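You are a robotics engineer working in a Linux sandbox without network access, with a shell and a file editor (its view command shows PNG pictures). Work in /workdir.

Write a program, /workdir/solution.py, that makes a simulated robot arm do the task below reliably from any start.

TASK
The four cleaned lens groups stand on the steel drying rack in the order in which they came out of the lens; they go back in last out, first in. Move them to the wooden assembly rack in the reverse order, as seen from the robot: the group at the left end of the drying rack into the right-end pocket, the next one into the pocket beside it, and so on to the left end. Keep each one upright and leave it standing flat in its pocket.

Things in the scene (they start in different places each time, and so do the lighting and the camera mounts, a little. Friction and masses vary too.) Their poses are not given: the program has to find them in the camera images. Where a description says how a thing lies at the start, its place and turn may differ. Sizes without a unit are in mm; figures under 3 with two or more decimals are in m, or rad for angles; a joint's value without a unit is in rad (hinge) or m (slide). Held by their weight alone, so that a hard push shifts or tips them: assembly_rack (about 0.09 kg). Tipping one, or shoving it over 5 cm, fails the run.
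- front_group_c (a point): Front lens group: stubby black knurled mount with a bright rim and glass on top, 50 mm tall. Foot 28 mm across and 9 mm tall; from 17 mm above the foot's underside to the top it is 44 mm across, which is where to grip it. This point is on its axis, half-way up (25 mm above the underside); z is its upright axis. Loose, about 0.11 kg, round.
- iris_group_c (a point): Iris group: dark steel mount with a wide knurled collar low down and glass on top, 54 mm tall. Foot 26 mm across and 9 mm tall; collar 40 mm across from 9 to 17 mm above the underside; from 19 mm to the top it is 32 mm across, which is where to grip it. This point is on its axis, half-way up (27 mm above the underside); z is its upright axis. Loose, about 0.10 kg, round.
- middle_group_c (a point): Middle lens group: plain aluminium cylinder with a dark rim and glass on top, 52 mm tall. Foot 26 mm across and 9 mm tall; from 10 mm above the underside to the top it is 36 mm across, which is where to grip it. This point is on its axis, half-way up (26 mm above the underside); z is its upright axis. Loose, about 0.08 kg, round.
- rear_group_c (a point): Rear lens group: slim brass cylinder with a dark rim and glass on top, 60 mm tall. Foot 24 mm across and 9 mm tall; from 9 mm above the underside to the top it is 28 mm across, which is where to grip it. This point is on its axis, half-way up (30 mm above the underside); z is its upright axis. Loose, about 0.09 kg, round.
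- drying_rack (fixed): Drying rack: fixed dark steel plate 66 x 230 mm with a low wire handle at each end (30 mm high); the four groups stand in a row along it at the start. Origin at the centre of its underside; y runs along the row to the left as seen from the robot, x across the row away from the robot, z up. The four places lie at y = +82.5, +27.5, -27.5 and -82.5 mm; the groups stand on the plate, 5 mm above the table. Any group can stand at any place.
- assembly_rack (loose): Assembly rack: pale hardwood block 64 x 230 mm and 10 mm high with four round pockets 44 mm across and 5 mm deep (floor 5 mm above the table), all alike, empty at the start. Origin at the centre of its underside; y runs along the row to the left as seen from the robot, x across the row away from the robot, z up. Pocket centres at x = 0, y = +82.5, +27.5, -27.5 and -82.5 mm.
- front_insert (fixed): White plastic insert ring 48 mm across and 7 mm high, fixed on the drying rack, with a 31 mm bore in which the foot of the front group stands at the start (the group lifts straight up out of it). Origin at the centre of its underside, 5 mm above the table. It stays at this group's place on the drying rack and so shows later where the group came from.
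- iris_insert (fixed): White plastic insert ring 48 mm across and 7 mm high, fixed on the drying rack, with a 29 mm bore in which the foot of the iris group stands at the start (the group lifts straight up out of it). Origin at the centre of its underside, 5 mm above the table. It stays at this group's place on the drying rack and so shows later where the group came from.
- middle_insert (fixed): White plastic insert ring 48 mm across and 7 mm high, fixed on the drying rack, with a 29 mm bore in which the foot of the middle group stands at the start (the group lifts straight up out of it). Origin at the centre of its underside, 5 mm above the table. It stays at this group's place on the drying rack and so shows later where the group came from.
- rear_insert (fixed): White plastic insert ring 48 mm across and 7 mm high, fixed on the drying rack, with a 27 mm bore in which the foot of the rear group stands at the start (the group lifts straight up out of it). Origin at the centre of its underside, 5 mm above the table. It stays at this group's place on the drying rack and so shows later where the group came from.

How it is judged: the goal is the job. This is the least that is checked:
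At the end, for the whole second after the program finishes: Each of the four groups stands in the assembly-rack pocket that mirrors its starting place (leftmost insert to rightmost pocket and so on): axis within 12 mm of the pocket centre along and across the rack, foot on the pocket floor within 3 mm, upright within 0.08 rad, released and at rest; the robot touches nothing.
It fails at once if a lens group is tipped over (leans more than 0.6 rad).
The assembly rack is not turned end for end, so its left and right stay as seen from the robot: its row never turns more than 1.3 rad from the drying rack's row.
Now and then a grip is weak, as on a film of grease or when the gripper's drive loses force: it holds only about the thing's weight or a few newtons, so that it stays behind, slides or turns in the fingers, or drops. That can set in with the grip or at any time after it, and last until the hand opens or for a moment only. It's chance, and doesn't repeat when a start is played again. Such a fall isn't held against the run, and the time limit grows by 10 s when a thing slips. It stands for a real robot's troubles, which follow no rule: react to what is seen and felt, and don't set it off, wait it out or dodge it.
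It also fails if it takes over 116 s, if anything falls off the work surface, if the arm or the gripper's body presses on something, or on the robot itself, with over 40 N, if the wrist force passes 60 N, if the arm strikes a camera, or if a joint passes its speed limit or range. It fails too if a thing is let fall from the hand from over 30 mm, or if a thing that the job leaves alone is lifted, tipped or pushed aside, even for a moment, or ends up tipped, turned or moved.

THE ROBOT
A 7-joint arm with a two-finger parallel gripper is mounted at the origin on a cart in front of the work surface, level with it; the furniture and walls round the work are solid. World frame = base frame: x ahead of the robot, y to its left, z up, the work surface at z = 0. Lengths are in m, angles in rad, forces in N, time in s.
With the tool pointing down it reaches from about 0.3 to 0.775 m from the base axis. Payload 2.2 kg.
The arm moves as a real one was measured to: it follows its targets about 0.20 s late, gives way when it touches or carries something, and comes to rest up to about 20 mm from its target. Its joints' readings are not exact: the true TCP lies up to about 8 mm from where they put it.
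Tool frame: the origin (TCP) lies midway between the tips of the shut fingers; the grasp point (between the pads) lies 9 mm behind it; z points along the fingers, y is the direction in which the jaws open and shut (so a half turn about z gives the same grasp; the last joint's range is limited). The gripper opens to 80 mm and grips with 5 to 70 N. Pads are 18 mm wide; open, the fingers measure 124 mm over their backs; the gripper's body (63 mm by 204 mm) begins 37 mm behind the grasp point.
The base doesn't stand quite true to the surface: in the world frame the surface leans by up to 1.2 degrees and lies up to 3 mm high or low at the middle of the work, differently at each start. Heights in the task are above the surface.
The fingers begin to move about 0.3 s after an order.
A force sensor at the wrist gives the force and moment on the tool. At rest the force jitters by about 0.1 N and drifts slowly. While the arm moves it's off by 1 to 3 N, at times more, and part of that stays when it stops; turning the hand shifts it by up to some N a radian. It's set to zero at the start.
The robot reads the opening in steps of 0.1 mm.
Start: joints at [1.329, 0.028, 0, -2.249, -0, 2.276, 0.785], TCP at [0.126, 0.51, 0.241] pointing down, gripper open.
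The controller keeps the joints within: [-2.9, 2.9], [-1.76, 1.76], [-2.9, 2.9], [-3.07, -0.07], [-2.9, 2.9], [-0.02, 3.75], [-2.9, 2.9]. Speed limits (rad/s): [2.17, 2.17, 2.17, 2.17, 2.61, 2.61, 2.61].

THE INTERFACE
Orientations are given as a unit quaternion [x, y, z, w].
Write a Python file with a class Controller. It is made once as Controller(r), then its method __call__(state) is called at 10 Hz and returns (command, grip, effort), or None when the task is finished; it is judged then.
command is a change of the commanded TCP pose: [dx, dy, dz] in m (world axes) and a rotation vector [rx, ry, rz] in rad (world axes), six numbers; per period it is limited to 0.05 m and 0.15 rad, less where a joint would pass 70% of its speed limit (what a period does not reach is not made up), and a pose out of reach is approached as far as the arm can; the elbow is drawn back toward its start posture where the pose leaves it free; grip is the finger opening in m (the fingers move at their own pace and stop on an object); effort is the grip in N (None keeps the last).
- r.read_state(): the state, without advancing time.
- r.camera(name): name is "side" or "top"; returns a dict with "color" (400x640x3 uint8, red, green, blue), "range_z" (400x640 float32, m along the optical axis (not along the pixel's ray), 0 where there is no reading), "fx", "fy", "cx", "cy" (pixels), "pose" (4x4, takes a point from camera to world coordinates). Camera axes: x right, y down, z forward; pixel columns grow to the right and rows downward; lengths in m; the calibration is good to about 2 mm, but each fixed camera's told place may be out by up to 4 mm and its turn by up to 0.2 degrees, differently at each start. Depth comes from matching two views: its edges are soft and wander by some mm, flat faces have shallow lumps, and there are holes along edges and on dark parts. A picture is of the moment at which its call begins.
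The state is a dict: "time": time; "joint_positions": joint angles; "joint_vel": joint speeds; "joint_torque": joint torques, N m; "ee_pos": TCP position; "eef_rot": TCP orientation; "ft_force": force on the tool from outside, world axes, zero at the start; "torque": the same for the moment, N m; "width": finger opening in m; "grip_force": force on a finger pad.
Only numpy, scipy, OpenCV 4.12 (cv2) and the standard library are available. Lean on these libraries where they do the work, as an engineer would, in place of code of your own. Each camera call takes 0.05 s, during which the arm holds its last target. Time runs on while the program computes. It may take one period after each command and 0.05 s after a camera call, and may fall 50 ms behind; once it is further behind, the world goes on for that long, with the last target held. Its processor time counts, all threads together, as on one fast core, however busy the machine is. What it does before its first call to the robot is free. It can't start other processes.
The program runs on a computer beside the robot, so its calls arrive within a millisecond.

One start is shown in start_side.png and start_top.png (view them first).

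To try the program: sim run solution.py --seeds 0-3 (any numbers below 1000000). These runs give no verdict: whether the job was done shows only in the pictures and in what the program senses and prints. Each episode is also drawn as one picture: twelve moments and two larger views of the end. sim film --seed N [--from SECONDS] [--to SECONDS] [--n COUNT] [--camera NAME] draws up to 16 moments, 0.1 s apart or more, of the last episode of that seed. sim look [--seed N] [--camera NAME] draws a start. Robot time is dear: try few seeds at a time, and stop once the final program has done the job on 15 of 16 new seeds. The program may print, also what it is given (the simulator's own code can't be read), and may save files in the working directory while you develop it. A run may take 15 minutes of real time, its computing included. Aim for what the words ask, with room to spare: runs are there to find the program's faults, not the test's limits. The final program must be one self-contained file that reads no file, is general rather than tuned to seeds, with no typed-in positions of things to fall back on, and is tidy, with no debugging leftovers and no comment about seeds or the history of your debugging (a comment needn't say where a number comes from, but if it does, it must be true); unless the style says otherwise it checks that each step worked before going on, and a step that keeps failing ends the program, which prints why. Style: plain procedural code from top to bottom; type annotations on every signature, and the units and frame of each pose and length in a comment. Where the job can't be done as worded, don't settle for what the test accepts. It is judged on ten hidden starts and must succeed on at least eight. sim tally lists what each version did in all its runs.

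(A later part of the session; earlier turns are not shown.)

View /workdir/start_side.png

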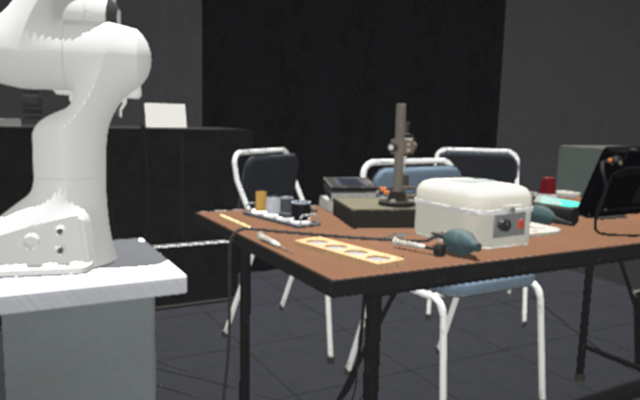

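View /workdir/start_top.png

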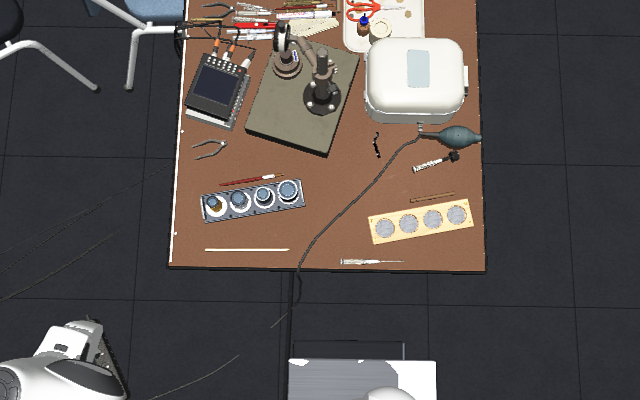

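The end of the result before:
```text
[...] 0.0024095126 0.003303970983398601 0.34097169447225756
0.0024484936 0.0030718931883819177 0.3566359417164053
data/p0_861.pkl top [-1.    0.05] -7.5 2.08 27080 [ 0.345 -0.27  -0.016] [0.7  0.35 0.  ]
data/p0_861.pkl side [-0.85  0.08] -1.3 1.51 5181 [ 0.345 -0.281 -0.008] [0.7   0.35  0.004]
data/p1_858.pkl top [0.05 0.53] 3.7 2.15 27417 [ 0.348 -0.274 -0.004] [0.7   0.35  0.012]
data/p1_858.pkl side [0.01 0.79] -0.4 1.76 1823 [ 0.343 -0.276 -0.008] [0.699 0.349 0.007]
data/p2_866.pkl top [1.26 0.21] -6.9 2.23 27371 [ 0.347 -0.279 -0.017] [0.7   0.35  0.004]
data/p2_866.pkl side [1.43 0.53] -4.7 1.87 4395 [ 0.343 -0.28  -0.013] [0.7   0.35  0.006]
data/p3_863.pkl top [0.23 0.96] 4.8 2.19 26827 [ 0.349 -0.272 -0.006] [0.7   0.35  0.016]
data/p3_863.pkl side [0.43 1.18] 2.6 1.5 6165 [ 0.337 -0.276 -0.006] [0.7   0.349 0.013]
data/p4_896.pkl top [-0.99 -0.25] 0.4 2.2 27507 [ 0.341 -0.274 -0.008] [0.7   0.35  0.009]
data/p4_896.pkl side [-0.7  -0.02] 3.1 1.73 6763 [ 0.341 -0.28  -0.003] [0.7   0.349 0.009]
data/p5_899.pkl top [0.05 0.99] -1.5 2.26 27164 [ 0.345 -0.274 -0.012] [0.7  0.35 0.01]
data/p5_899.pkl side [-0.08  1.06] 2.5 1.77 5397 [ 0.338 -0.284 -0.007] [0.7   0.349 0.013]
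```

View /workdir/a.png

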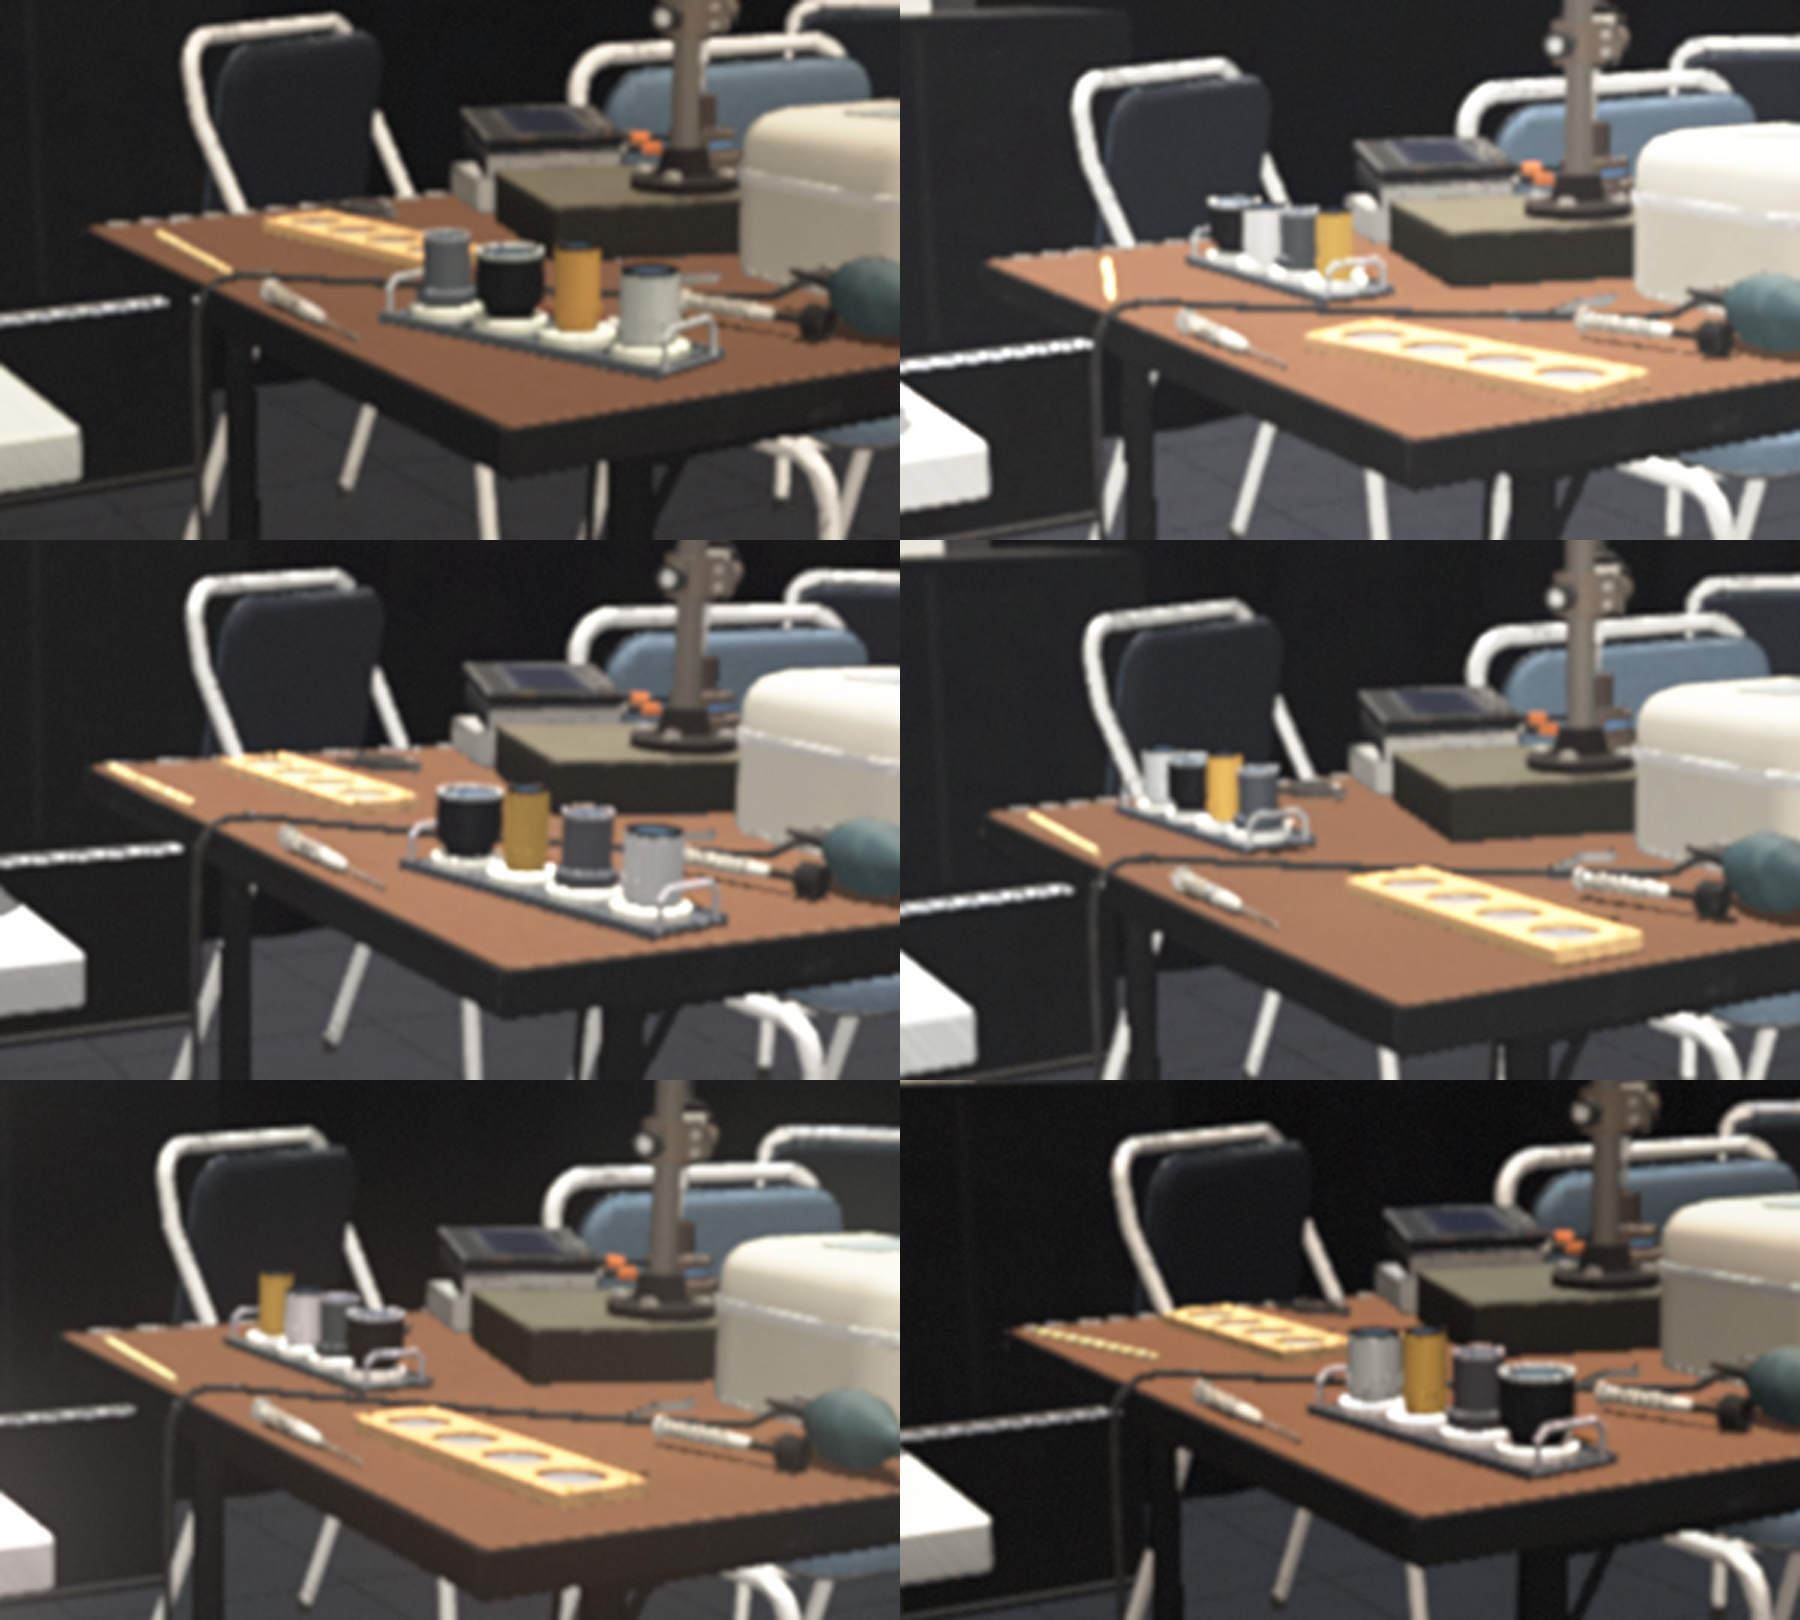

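```bash
cd /workdir; cat > view3.py <<'E'
import numpy as np,pickle,glob,cv2
fs=sorted(glob.glob('data/p*.pkl'))
def cloud(c,z):
    v,u=np.indices(z.shape)
    P=np.stack([(u-c['cx'])/c['fx']*z,(v-c['cy'])/c['fy']*z,z],-1)
    return P@c['pose'][:3,:3].T+c['pose'][:3,3]
rows=[]
for f in fs:
    d=pickle.load(open(f,'rb'));c=d['top'][0]
    z=np.array([x['range_z'] for x in d['top']]); z=z.sum(0)/np.maximum((z>0).sum(0),1)
    P=cloud(c,z)
    m=((z>0)&(P[...,2]>.035)&(P[...,2]<.09)&(P[...,0]>.35)&(P[...,0]<.6)).astype(np.uint8)
    n,l,st,ce=cv2.connectedComponentsWithStats(m)
    ok=[i for i in range(1,n) if st[i,4]>50]
    print([ (P[l==i].mean(0).round(3).tolist(),int(st[i,4])) for i in ok])
    u,v=ce[ok].mean(0).astype(int)
    rows.append(cv2.resize(c['color'][v-25:v+28,u-56:u+56,::-1],None,fx=8,fy=8,interpolation=cv2.INTER_NEAREST))
    print([c['color'][int(ce[i,1])-1,int(ce[i,0])].tolist() for i in ok])
cv2.imwrite('a.png',np.vstack([np.hstack(rows[i:i+2]) for i in (0,2,4)]))
E
python3 view3.py
```

View /workdir/a.png

```text
[([0.485, -0.195, 0.045], 182), ([0.468, -0.142, 0.049], 123), ([0.451, -0.09, 0.044], 255), ([0.434, -0.04, 0.045], 144)]
[[94, 113, 124], [95, 115, 127], [96, 114, 126], [96, 117, 128]]
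[([0.519, 0.285, 0.054], 360), ([0.517, 0.229, 0.053], 267), ([0.52, 0.173, 0.052], 186), ([0.522, 0.122, 0.055], 173)]
[[116, 139, 156], [115, 137, 155], [112, 134, 152], [110, 132, 150]]
[([0.475, -0.224, 0.044], 211), ([0.465, -0.171, 0.046], 132), ([0.452, -0.12, 0.046], 109), ([0.441, -0.064, 0.044], 268)]
[[119, 140, 160], [125, 146, 165], [133, 155, 174], [139, 161, 180]]
[([0.476, 0.28, 0.055], 346), ([0.48, 0.173, 0.052], 210), ([0.474, 0.336, 0.054], 244), ([0.478, 0.224, 0.056], 174)]
[[105, 125, 141], [95, 116, 131], [111, 133, 148], [99, 120, 136]]
[([0.491, 0.139, 0.049], 278), ([0.488, 0.194, 0.049], 190), ([0.484, 0.248, 0.047], 204), ([0.482, 0.303, 0.053], 144)]
[[129, 156, 175], [126, 154, 174], [128, 154, 174], [125, 153, 174]]
[([0.457, -0.211, 0.046], 290), ([0.452, -0.158, 0.047], 160), ([0.447, -0.101, 0.052], 147), ([0.441, -0.048, 0.048], 171)]
[[135, 160, 177], [141, 163, 178], [144, 167, 183], [148, 171, 185]]
```

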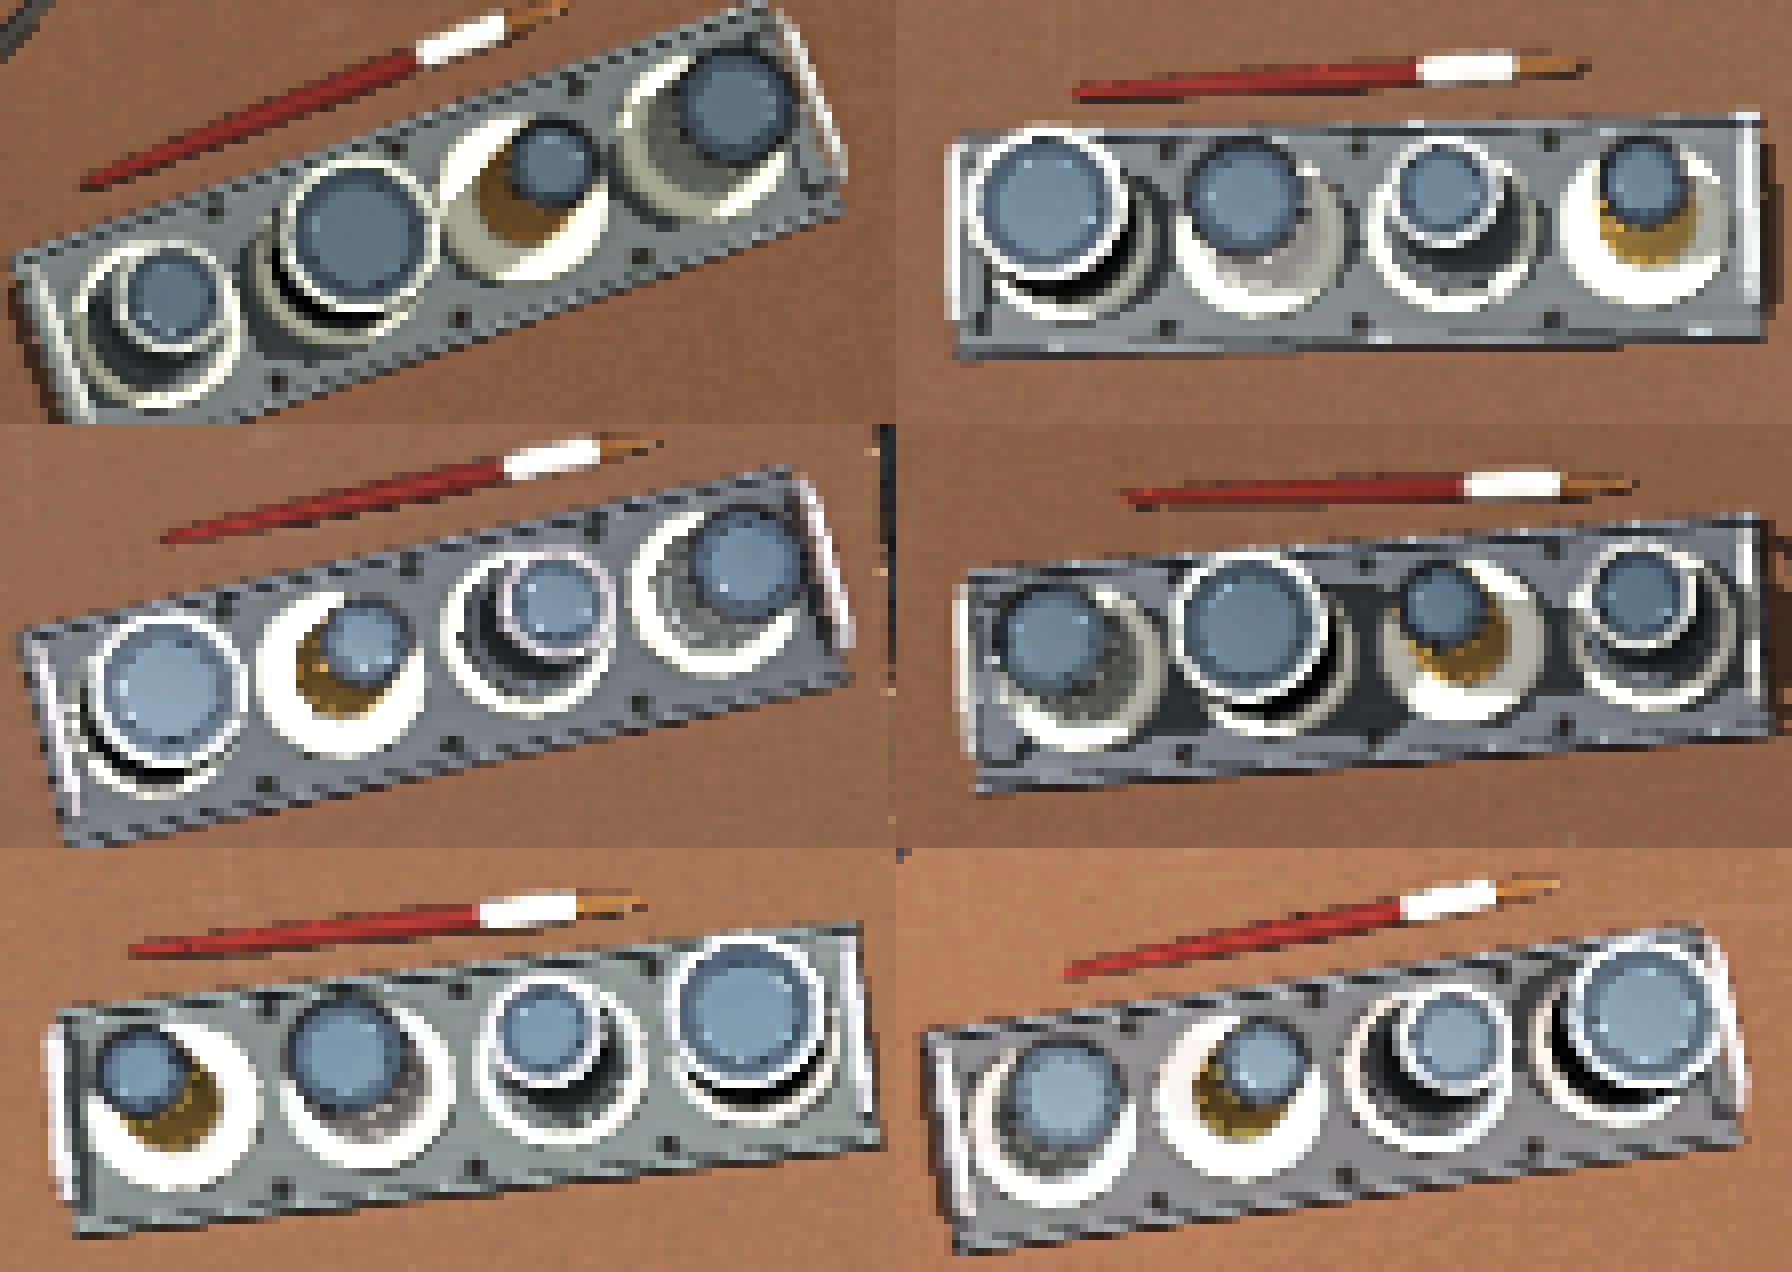

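```bash
cd /workdir; cat > exp1.py <<'E'
import numpy as np, pickle
from scipy.spatial.transform import Rotation as R
def down(yaw,tilt=0,pitch=0):
    # jaw axis along x at yaw 0
    return R.from_euler('z',yaw)*R.from_euler('y',pitch)*R.from_euler('x',tilt)*R.from_matrix([[0,1,0],[1,0,0],[0,0,-1]])
class Controller:
    def __init__(s, r):
        s.r=r; st=r.read_state(); s.p=st['ee_pos'].copy(); s.R=R.from_quat(st['eef_rot']); s.log=[]; s.pics=[]; s.g=s.run(); s.grip=.08
    def go(s,p,Rt,T,hold):
        p0=s.p.copy();R0=s.R;rv=(Rt*R0.inv()).as_rotvec();n=int(T*10)
        for i in range(1,n+1):
            u=i/n;u=u*u*(3-2*u)
            pn=p0+u*(np.array(p)-p0);Rn=R.from_rotvec(u*rv)*R0
            d=np.r_[pn-s.p,(Rn*s.R.inv()).as_rotvec()];s.p=pn;s.R=Rn
            yield d
        for i in range(int(hold*10)): yield np.zeros(6)
    def snap(s):
        s.pics.append((s.st,s.r.camera('top'),s.r.camera('side')))
        print(round(s.st['time'],1),'err',((s.st['ee_pos']-s.p)*1e3).round(1),(R.from_quat(s.st['eef_rot'])*s.R.inv()).as_rotvec().round(4),s.st['joint_positions'].round(2),s.st['ft_force'].round(2))
    def run(s):
        s.snap()
        yield from s.go([.45,.2,.2],down(0),3,1);s.snap()
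        yield from s.go([.48,.2,.10],down(0),1.5,1.5);s.snap()
        for d in ([.002,0,0],[.002,0,0],[.002,0,0],[.002,0,0],[-.004,0,0],[-.004,0,0],[0,.004,0],[0,.004,0],[0,-.004,0],[0,-.004,0],[0,0,.004],[0,0,.004],[0,0,-.004],[0,0,-.004]):
            yield from s.go(s.p+d,s.R,.1,.9); print(d,((s.st['ee_pos']-s.p)*1e3).round(1))
        s.grip=0
        yield from s.go([.48,.2,.10],down(0,.6),1.5,1);s.snap()
        yield from s.go([.48,.2,.10],down(0,-.6),2,1);s.snap()
        yield from s.go([.48,-.15,.10],down(0,-.6),2,1);s.snap()
        yield from s.go([.48,-.15,.10],down(0,.6),2,1);s.snap()
        yield from s.go([.48,-.15,.10],down(0),1.5,1);s.snap()
        s.grip=.08
        yield from s.go([.48,-.2,.10],down(0),1,1);s.snap()
    def __call__(s,st):
        s.st=st; s.log.append((st,s.p.copy(),s.R.as_quat()))
        d=next(s.g,None)
        if d is None:
            pickle.dump((s.log,s.pics),open('/workdir/data/e1.pkl','wb'));return None
        return d,s.grip,20
E
sim run exp1.py --seeds 0; python3 - <<'E'
import pickle,cv2,numpy as np
log,pics=pickle.load(open('/workdir/data/e1.pkl','rb'))
ims=[np.hstack([t['color'][...,::-1],s['color'][...,::-1]]) for _,t,s in pics[1:]]
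cv2.imwrite('/workdir/a.png',np.vstack(ims[:4]));cv2.imwrite('/workdir/b.png',np.vstack(ims[4:]))
E
python3 -c "import matplotlib"
```

View /workdir/a.png

View /workdir/b.png

```text
seed 0: ran (39.2 s)
  peaks (forces smoothed over 0.04 s; joint_speed as a share of its limit): {'wrist_N': 0.67, 'joint_speed': 0.61}
  printed:
    0.0 err [0. 0. 0.] [0. 0. 0.] [ 1.33  0.03  0.   -2.25 -0.    2.28  0.79] [0. 0. 0.]
    4.1 err [-7.2 -2.8  0.1] [-0.0114  0.0097 -0.0084] [ 0.66 -0.01 -0.24 -2.41 -0.01  2.39 -0.35] [-1.31  0.09 -0.1 ]
    7.2 err [-7.2 -1.1  0.9] [-0.002   0.0173 -0.0109] [ 0.48  0.28 -0.08 -2.34  0.05  2.61 -0.42] [-0.99  0.59 -0.17]
    [0.002, 0, 0] [-7.7 -0.5  1.6]
    [0.002, 0, 0] [-7.5 -0.5  1.5]
    [0.002, 0, 0] [-7.3 -0.5  1.4]
    [0.002, 0, 0] [-7.1 -0.4  1.2]
    [-0.004, 0, 0] [-3.6  0.8  1.2]
    [-0.004, 0, 0] [-1.   1.6  0.5]
    [0, 0.004, 0] [-2.2  0.5  0.5]
    [0, 0.004, 0] [-3.5 -0.7  0.5]
    [0, -0.004, 0] [-2.8  1.8  0.5]
    [0, -0.004, 0] [-1.4  2.5  0.5]
    [0, 0, 0.004] [-1.4  2.5 -3.5]
    [0, 0, 0.004] [-0.8  2.8 -6. ]
    [0, 0, -0.004] [-0.8  2.8 -2. ]
    [0, 0, -0.004] [-1.7  2.4  1.3]
    23.8 err [-5.1 -3.2 -1. ] [-0.0181  0.0094 -0.005 ] [-0.07  0.31  0.36 -2.37  1.    2.6  -1.39] [-0.77 -0.37  1.89]
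    26.9 err [-4.7  1.3 -1.5] [0.0379 0.0135 0.0007] [ 0.73  0.44 -0.19 -2.1  -0.47  2.15  0.09] [-1.47 -1.04 -1.83]
    30.0 err [-2.   3.2 -4.6] [ 0.0059  0.0128 -0.0152] [ 0.27  0.32 -0.45 -2.38 -0.9   2.55 -0.13] [-0.96 -0.23 -2.14]
    33.1 err [-5.2  2.4 -0.7] [-0.0183  0.0137 -0.003 ] [-0.6   0.38  0.14 -2.19  0.57  2.19 -1.66] [-1.22 -0.19  2.59]
    35.7 err [ 1.2  2.6 -4.9] [0.0297 0.0193 0.0047] [-0.33  0.28  0.03 -2.37  0.03  2.62 -1.12] [-1.02 -0.01 -0.06]
    37.8 err [-4.9  7.9  1. ] [ 0.0146  0.0039 -0.0175] [-0.38  0.28 -0.01 -2.35  0.03  2.62 -1.18] [-0.73  0.15 -0.03]
seed 0 drawn, picture: /workdir/pics/film_7_0.png
1 run
Traceback (most recent call last):
  File "<string>", line 1, in <module>
    import matplotlib
ModuleNotFoundError: No module named 'matplotlib'
```

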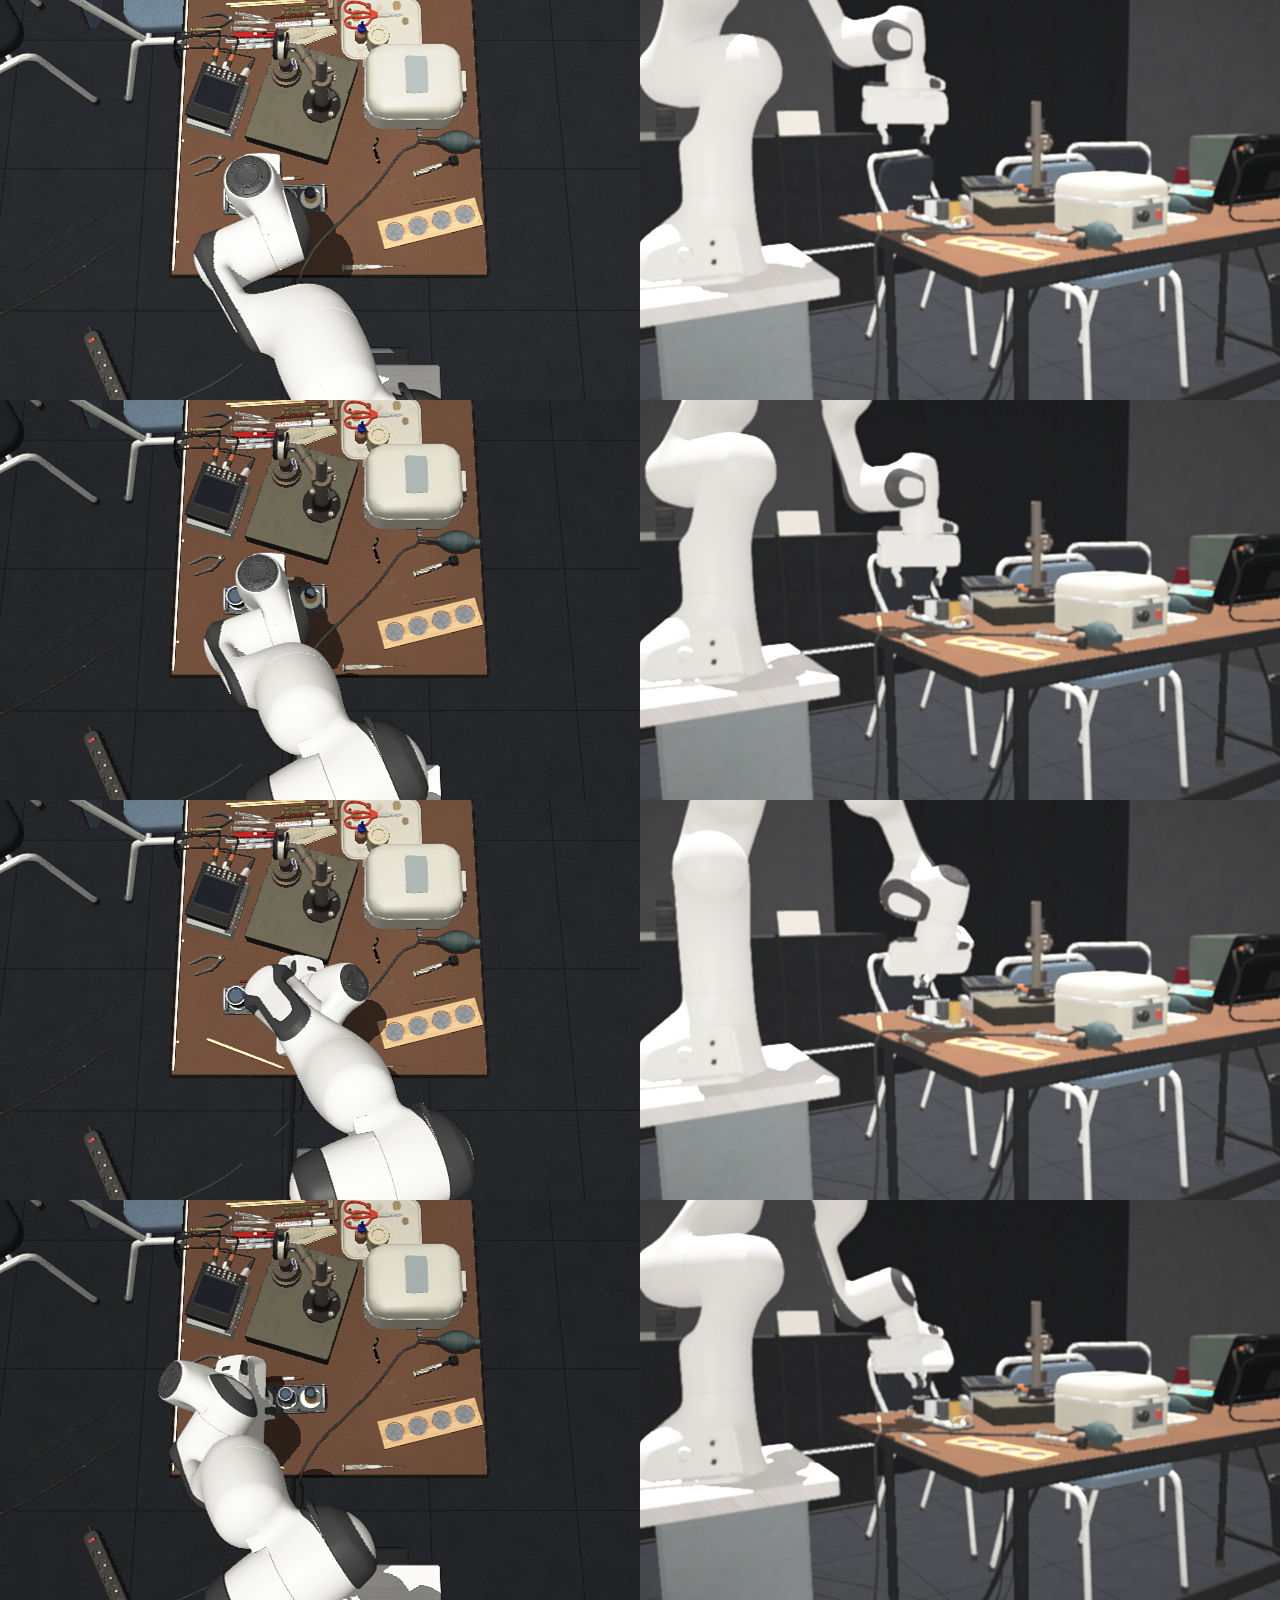

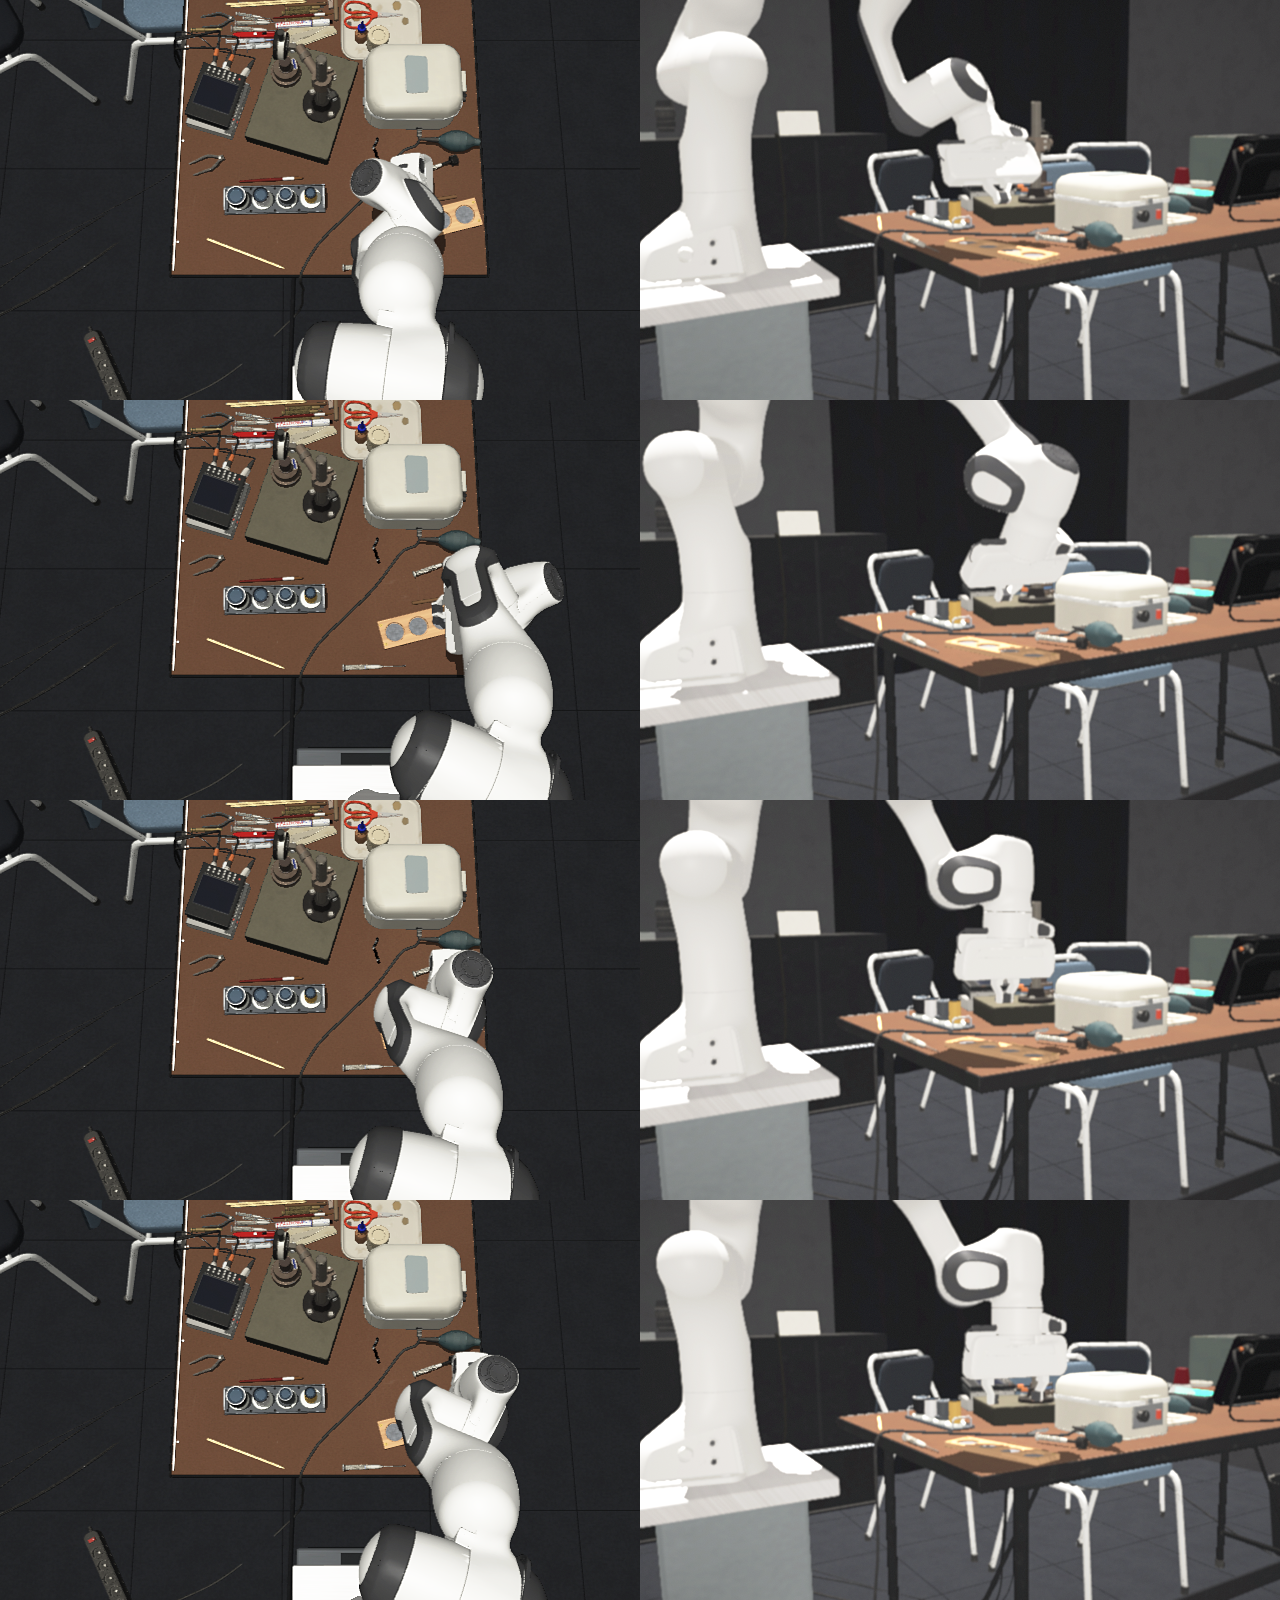

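```bash
cd /workdir; cat > view4.py <<'E'
import pickle,cv2,numpy as np
from scipy.spatial.transform import Rotation as R
log,pics=pickle.load(open('/workdir/data/e1.pkl','rb'))
np.set_printoptions(suppress=True,linewidth=200)
for st,p,q in log[38:82]+log[268:302]:
    print(round(st['time'],2),(p*1e3).round(1),((st['ee_pos']-p)*1e3).round(1),st['ft_force'].round(2),st['torque'].round(3),round(st['width'],4))
ims=[];im2=[]
for st,c,s in pics[1:]:
    z=R.from_quat(st['eef_rot']).as_matrix()[:,2]
    p=st['ee_pos']-.30*z
    q=np.linalg.inv(c['pose'])@np.r_[p,1];u,v=q[0]/q[2]*c['fx']+c['cx'],q[1]/q[2]*c['fy']+c['cy']
    S=np.s_[int(v)-28:int(v)+28,int(u)-28:int(u)+28]
    zz=c['range_z'];V,U=np.indices(zz.shape)
    P=np.stack([(U-c['cx'])/c['fx']*zz,(V-c['cy'])/c['fy']*zz,zz],-1)@c['pose'][:3,:3].T+c['pose'][:3,3]
    h=-(P-st['ee_pos'])@z
    print(np.median(h[int(v)-8:int(v)+8,int(u)-8:int(u)+8]),(zz[int(v)-8:int(v)+8,int(u)-8:int(u)+8]>0).mean())
    hh=cv2.applyColorMap(np.clip((h-.27)/.04*255,0,255).astype(np.uint8),cv2.COLORMAP_TURBO);hh[zz==0]=0
    ims.append(np.vstack([cv2.resize(x[S],None,fx=6,fy=6,interpolation=cv2.INTER_NEAREST) for x in (c['color'][...,::-1],hh)]))
cv2.imwrite('a.png',np.vstack([np.hstack(ims[:4]),np.hstack(ims[4:])]))
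E
python3 view4.py
```

View /workdir/a.png

```text
3.9 [450. 200. 200.] [-7.2 -2.7  0.1] [-1.15 -0.07 -0.29] [-0.029  0.018 -0.006] 0.08
4.0 [450. 200. 200.] [-7.2 -2.8  0.1] [-1.44  0.37 -0.24] [-0.017  0.003  0.006] 0.08
4.1 [450. 200. 200.] [-7.2 -2.8  0.1] [-1.31  0.09 -0.1 ] [-0.027  0.021 -0.01 ] 0.08
4.3 [450.4 200.  198.7] [-7.5 -2.8  1.4] [-1.12  0.22  0.07] [-0.019  0.016 -0.003] 0.08
4.4 [451.5 200.  195.1] [-8.6 -2.9  4.7] [-1.64  0.32  0.05] [-0.029  0.03   0.001] 0.08
4.5 [453.1 200.  189.6] [-9.9 -2.8  9.1] [-0.9   0.15  0.16] [-0.022  0.025 -0.002] 0.08
4.6 [455.3 200.  182.5] [-11.2  -2.8  13.4] [-0.6   0.53  0.35] [-0.016  0.012  0.003] 0.08
4.7 [457.8 200.  174.1] [-12.3  -2.9  16.8] [-1.3  -0.56  0.7 ] [-0.014  0.027 -0.01 ] 0.08
4.8 [460.6 200.  164.8] [-13.5  -3.1  19.1] [-1.41 -0.26 -0.48] [-0.017  0.019  0.002] 0.08
4.9 [463.5 200.  155. ] [-14.4  -3.3  20.5] [-0.38 -0.47  0.47] [-0.024  0.023  0.   ] 0.08
5.0 [466.5 200.  145. ] [-15.   -3.5  21.3] [-0.2  -0.61  0.15] [-0.031  0.018 -0.009] 0.08
5.1 [469.4 200.  135.2] [-15.2  -3.5  21.4] [-2.29  0.33 -1.17] [-0.02   0.032  0.   ] 0.08
5.2 [472.2 200.  125.9] [-15.1  -3.6  20.8] [-0.85 -1.27 -0.97] [-0.031  0.02  -0.   ] 0.08
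5.3 [474.7 200.  117.5] [-14.7  -3.6  19.5] [ 0.01 -0.34 -0.76] [-0.021 -0.005 -0.007] 0.08
5.4 [476.9 200.  110.4] [-14.1  -3.6  17.4] [-1.62  0.97 -1.52] [-0.023  0.003  0.005] 0.08
5.5 [478.5 200.  104.9] [-13.1  -3.5  14.6] [-1.76 -0.62 -0.21] [-0.023  0.006  0.003] 0.08
5.6 [479.6 200.  101.3] [-11.9  -3.5  11. ] [-1.24  0.28  0.19] [-0.001  0.006 -0.001] 0.08
5.7 [480. 200. 100.] [-10.3  -3.4   6.6] [-0.87 -0.3   0.04] [-0.028 -0.006  0.002] 0.08
5.8 [480. 200. 100.] [-8.9 -3.2  2.8] [-0.53  0.18 -0.27] [-0.016 -0.    -0.008] 0.08
5.9 [480. 200. 100.] [-8. -3.  1.] [-0.71 -0.37  0.1 ] [-0.021  0.002 -0.   ] 0.08
6.0 [480. 200. 100.] [-7.5 -2.6  0.7] [-0.22  0.38  0.19] [-0.011  0.006  0.005] 0.08
6.1 [480. 200. 100.] [-7.1 -2.2  1. ] [-0.72  0.7   0.01] [-0.009  0.009 -0.013] 0.08
6.2 [480. 200. 100.] [-6.9 -2.   1.1] [-0.74  0.32 -0.08] [-0.013  0.007  0.005] 0.08
6.3 [480. 200. 100.] [-6.9 -1.9  1.1] [-0.96  0.09 -0.27] [-0.021  0.    -0.006] 0.08
6.4 [480. 200. 100.] [-7.  -1.8  1.1] [-0.79  0.15 -0.36] [-0.012  0.003 -0.002] 0.08
6.5 [480. 200. 100.] [-7.  -1.7  1. ] [-0.81  0.38 -0.21] [-0.036 -0.001 -0.007] 0.08
6.6 [480. 200. 100.] [-7.1 -1.6  1. ] [-0.82  0.08 -0.07] [-0.039  0.009 -0.003] 0.08
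6.7 [480. 200. 100.] [-7.1 -1.5  0.9] [-0.58  0.36 -0.04] [-0.019  0.015 -0.008] 0.08
6.8 [480. 200. 100.] [-7.1 -1.4  0.9] [-0.97  0.35  0.07] [-0.027  0.019 -0.01 ] 0.08
6.9 [480. 200. 100.] [-7.1 -1.4  0.9] [-1.17  0.22  0.26] [-0.018  0.012 -0.004] 0.08
7.0 [480. 200. 100.] [-7.1 -1.3  0.9] [-1.01  0.67 -0.08] [-0.015  0.007  0.003] 0.08
7.1 [480. 200. 100.] [-7.2 -1.2  0.9] [-1.    0.6  -0.01] [-0.034  0.011  0.004] 0.08
7.2 [480. 200. 100.] [-7.2 -1.1  0.9] [-0.99  0.59 -0.17] [-0.019  0.014 -0.007] 0.08
7.4 [482. 200. 100.] [-9.2 -1.1  0.8] [-0.93  0.29 -0.03] [-0.032  0.016 -0.002] 0.08
7.5 [482. 200. 100.] [-8.7 -1.   1.1] [-0.79  0.25  0.01] [-0.041  0.003 -0.016] 0.08
7.6 [482. 200. 100.] [-8.  -0.9  1.6] [-0.59  0.46 -0.29] [-0.034 -0.017  0.002] 0.08
7.7 [482. 200. 100.] [-7.6 -0.9  1.8] [-0.62  0.49 -0.2 ] [-0.038 -0.012 -0.003] 0.08
7.8 [482. 200. 100.] [-7.5 -0.9  1.8] [-0.34  0.72 -0.24] [-0.021 -0.012  0.002] 0.08
7.9 [482. 200. 100.] [-7.6 -0.8  1.7] [-0.61  0.71 -0.19] [-0.022 -0.006 -0.018] 0.08
8.0 [482. 200. 100.] [-7.6 -0.7  1.6] [-0.64  0.5  -0.13] [-0.027 -0.006 -0.004] 0.08
8.1 [482. 200. 100.] [-7.6 -0.6  1.6] [-0.29  0.75  0.05] [-0.035  0.002 -0.013] 0.08
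8.2 [482. 200. 100.] [-7.6 -0.6  1.6] [-0.46  0.43 -0.1 ] [-0.036 -0.007 -0.003] 0.08
8.3 [482. 200. 100.] [-7.7 -0.5  1.6] [-0.32  0.41 -0.19] [-0.038 -0.005 -0.005] 0.08
8.4 [484. 200. 100.] [-9.7 -0.5  1.6] [-0.7   0.16  0.02] [-0.039  0.008  0.001] 0.08
27.3 [480.  178.7 100. ] [-3.  19.4 -0.9] [-0.36 -0.2  -3.08] [ 0.843 -0.016 -0.009] 0.0005
27.4 [480.  163.6 100. ] [-1.1 28.2 -0.8] [-0.91  0.33 -1.07] [ 0.87  -0.033  0.003] 0.0005
27.5 [480.  145.3 100. ] [ 0.3 35.2 -1.8] [-0.58  1.4   0.05] [ 0.856 -0.017 -0.02 ] 0.0005
27.6 [480.  124.4 100. ] [ 1.8 41.4 -3.9] [-1.25  0.87 -1.18] [ 0.913 -0.012 -0.017] 0.0005
27.7 [480.  101.4 100. ] [ 3.5 45.7 -5.8] [-1.24  0.29 -2.57] [ 0.897 -0.02  -0.019] 0.0005
27.8 [480.   76.8 100. ] [ 5.1 48.  -6.7] [ 0.2   1.55 -1.94] [ 0.874 -0.018 -0.012] 0.0005
27.9 [480.   51.2 100. ] [ 6.3 48.9 -6.5] [ 0.97 -2.25 -2.54] [ 0.872 -0.034 -0.002] 0.0005
28.0 [480.  25. 100.] [ 7.  49.  -5.9] [ 0.1  -0.16 -1.4 ] [ 0.858 -0.031 -0.014] 0.0005
28.1 [480.   -1.2 100. ] [ 7.  48.3 -5.2] [ 0.38 -0.76 -1.48] [ 0.844 -0.037 -0.011] 0.0005
28.2 [480.  -26.8 100. ] [ 6.4 47.1 -4.7] [-2.17 -0.28 -2.32] [ 0.842 -0.028 -0.017] 0.0005
28.3 [480.  -51.4 100. ] [ 5.6 45.2 -4.3] [-1.86  0.54 -1.25] [ 0.834 -0.024 -0.01 ] 0.0005
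28.4 [480.  -74.4 100. ] [ 4.6 42.7 -4. ] [-1.88 -1.27 -0.41] [ 0.822 -0.026 -0.01 ] 0.0005
28.5 [480.  -95.3 100. ] [ 3.6 39.3 -3.7] [-2.98 -1.82 -1.83] [ 0.808 -0.022 -0.011] 0.0005
28.6 [ 480.  -113.6  100. ] [ 2.6 35.2 -3.6] [-0.44 -1.37 -3.88] [ 0.811 -0.033 -0.01 ] 0.0005
28.7 [ 480.  -128.7  100. ] [ 1.7 30.3 -3.4] [-0.37 -0.96 -0.17] [ 0.786 -0.039 -0.01 ] 0.0005
28.8 [ 480.  -140.2  100. ] [ 0.8 24.6 -2.9] [-0.92 -1.9  -1.01] [ 0.801 -0.028 -0.007] 0.0005
28.9 [ 480.  -147.5  100. ] [ 0.1 18.1 -2.2] [-0.96 -1.62 -1.75] [ 0.768 -0.015 -0.004] 0.0005
29.0 [ 480. -150.  100.] [-0.6 10.6 -1.8] [ 0.41 -1.26 -0.52] [ 0.756 -0.029  0.001] 0.0005
29.1 [ 480. -150.  100.] [-1.1  4.6 -1.7] [-0.17 -0.76 -1.36] [ 0.763 -0.026 -0.013] 0.0005
29.2 [ 480. -150.  100.] [-1.4  2.  -1.6] [-0.89 -1.5  -1.67] [ 0.789 -0.025 -0.016] 0.0005
29.3 [ 480. -150.  100.] [-1.4  1.7 -1.6] [-1.08 -0.78 -1.82] [ 0.806 -0.026 -0.002] 0.0005
29.4 [ 480. -150.  100.] [-1.2  2.5 -1.9] [-1.21 -0.7  -1.65] [ 0.82  -0.023 -0.007] 0.0005
29.5 [ 480. -150.  100.] [-1.2  3.2 -2.3] [-1.04  0.15 -1.74] [ 0.829 -0.023 -0.011] 0.0005
29.6 [ 480. -150.  100.] [-1.3  3.4 -2.8] [-1.29 -0.27 -2.25] [ 0.832 -0.014 -0.009] 0.0005
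29.7 [ 480. -150.  100.] [-1.5  3.3 -3.3] [-0.51 -0.53 -2.55] [ 0.814 -0.036 -0.006] 0.0005
29.8 [ 480. -150.  100.] [-1.7  3.1 -3.7] [-1.06 -0.1  -1.79] [ 0.83  -0.025 -0.013] 0.0005
29.9 [ 480. -150.  100.] [-1.9  3.1 -4.2] [-0.82 -0.   -2.31] [ 0.823 -0.037 -0.017] 0.0005
30.0 [ 480. -150.  100.] [-2.   3.2 -4.6] [-0.96 -0.23 -2.14] [ 0.824 -0.021 -0.01 ] 0.0005
30.2 [ 480. -150.  100.] [-2.2  3.2 -5.1] [-0.85 -0.48 -1.76] [ 0.814 -0.025 -0.014] 0.0005
30.3 [ 480. -150.  100.] [-2.2  3.2 -5.1] [-0.61 -0.34 -1.81] [ 0.817 -0.021 -0.013] 0.0005
30.4 [ 480. -150.  100.] [-1.6  3.2 -5. ] [-0.4  -0.17 -1.94] [ 0.818 -0.035 -0.009] 0.0005
30.5 [ 480. -150.  100.] [-0.4  3.2 -5.1] [-0.7   0.16 -2.03] [ 0.785 -0.004 -0.011] 0.0005
30.6 [ 480. -150.  100.] [ 0.8  2.9 -5.6] [-0.61 -0.48 -1.6 ] [ 0.734 -0.019 -0.007] 0.0005
30.7 [ 480. -150.  100.] [ 1.5  2.6 -6.1] [-1.42  0.49 -1.32] [ 0.66  -0.032  0.002] 0.0005
0.29383249031922354 1.0
0.2931208972056081 1.0
0.29673203891955 0.9921875
0.296303803047538 0.66015625
0.2946755256529801 0.97265625
0.29820368403172887 0.5234375
0.294958773070548 1.0
0.2936059931112271 0.99609375
```

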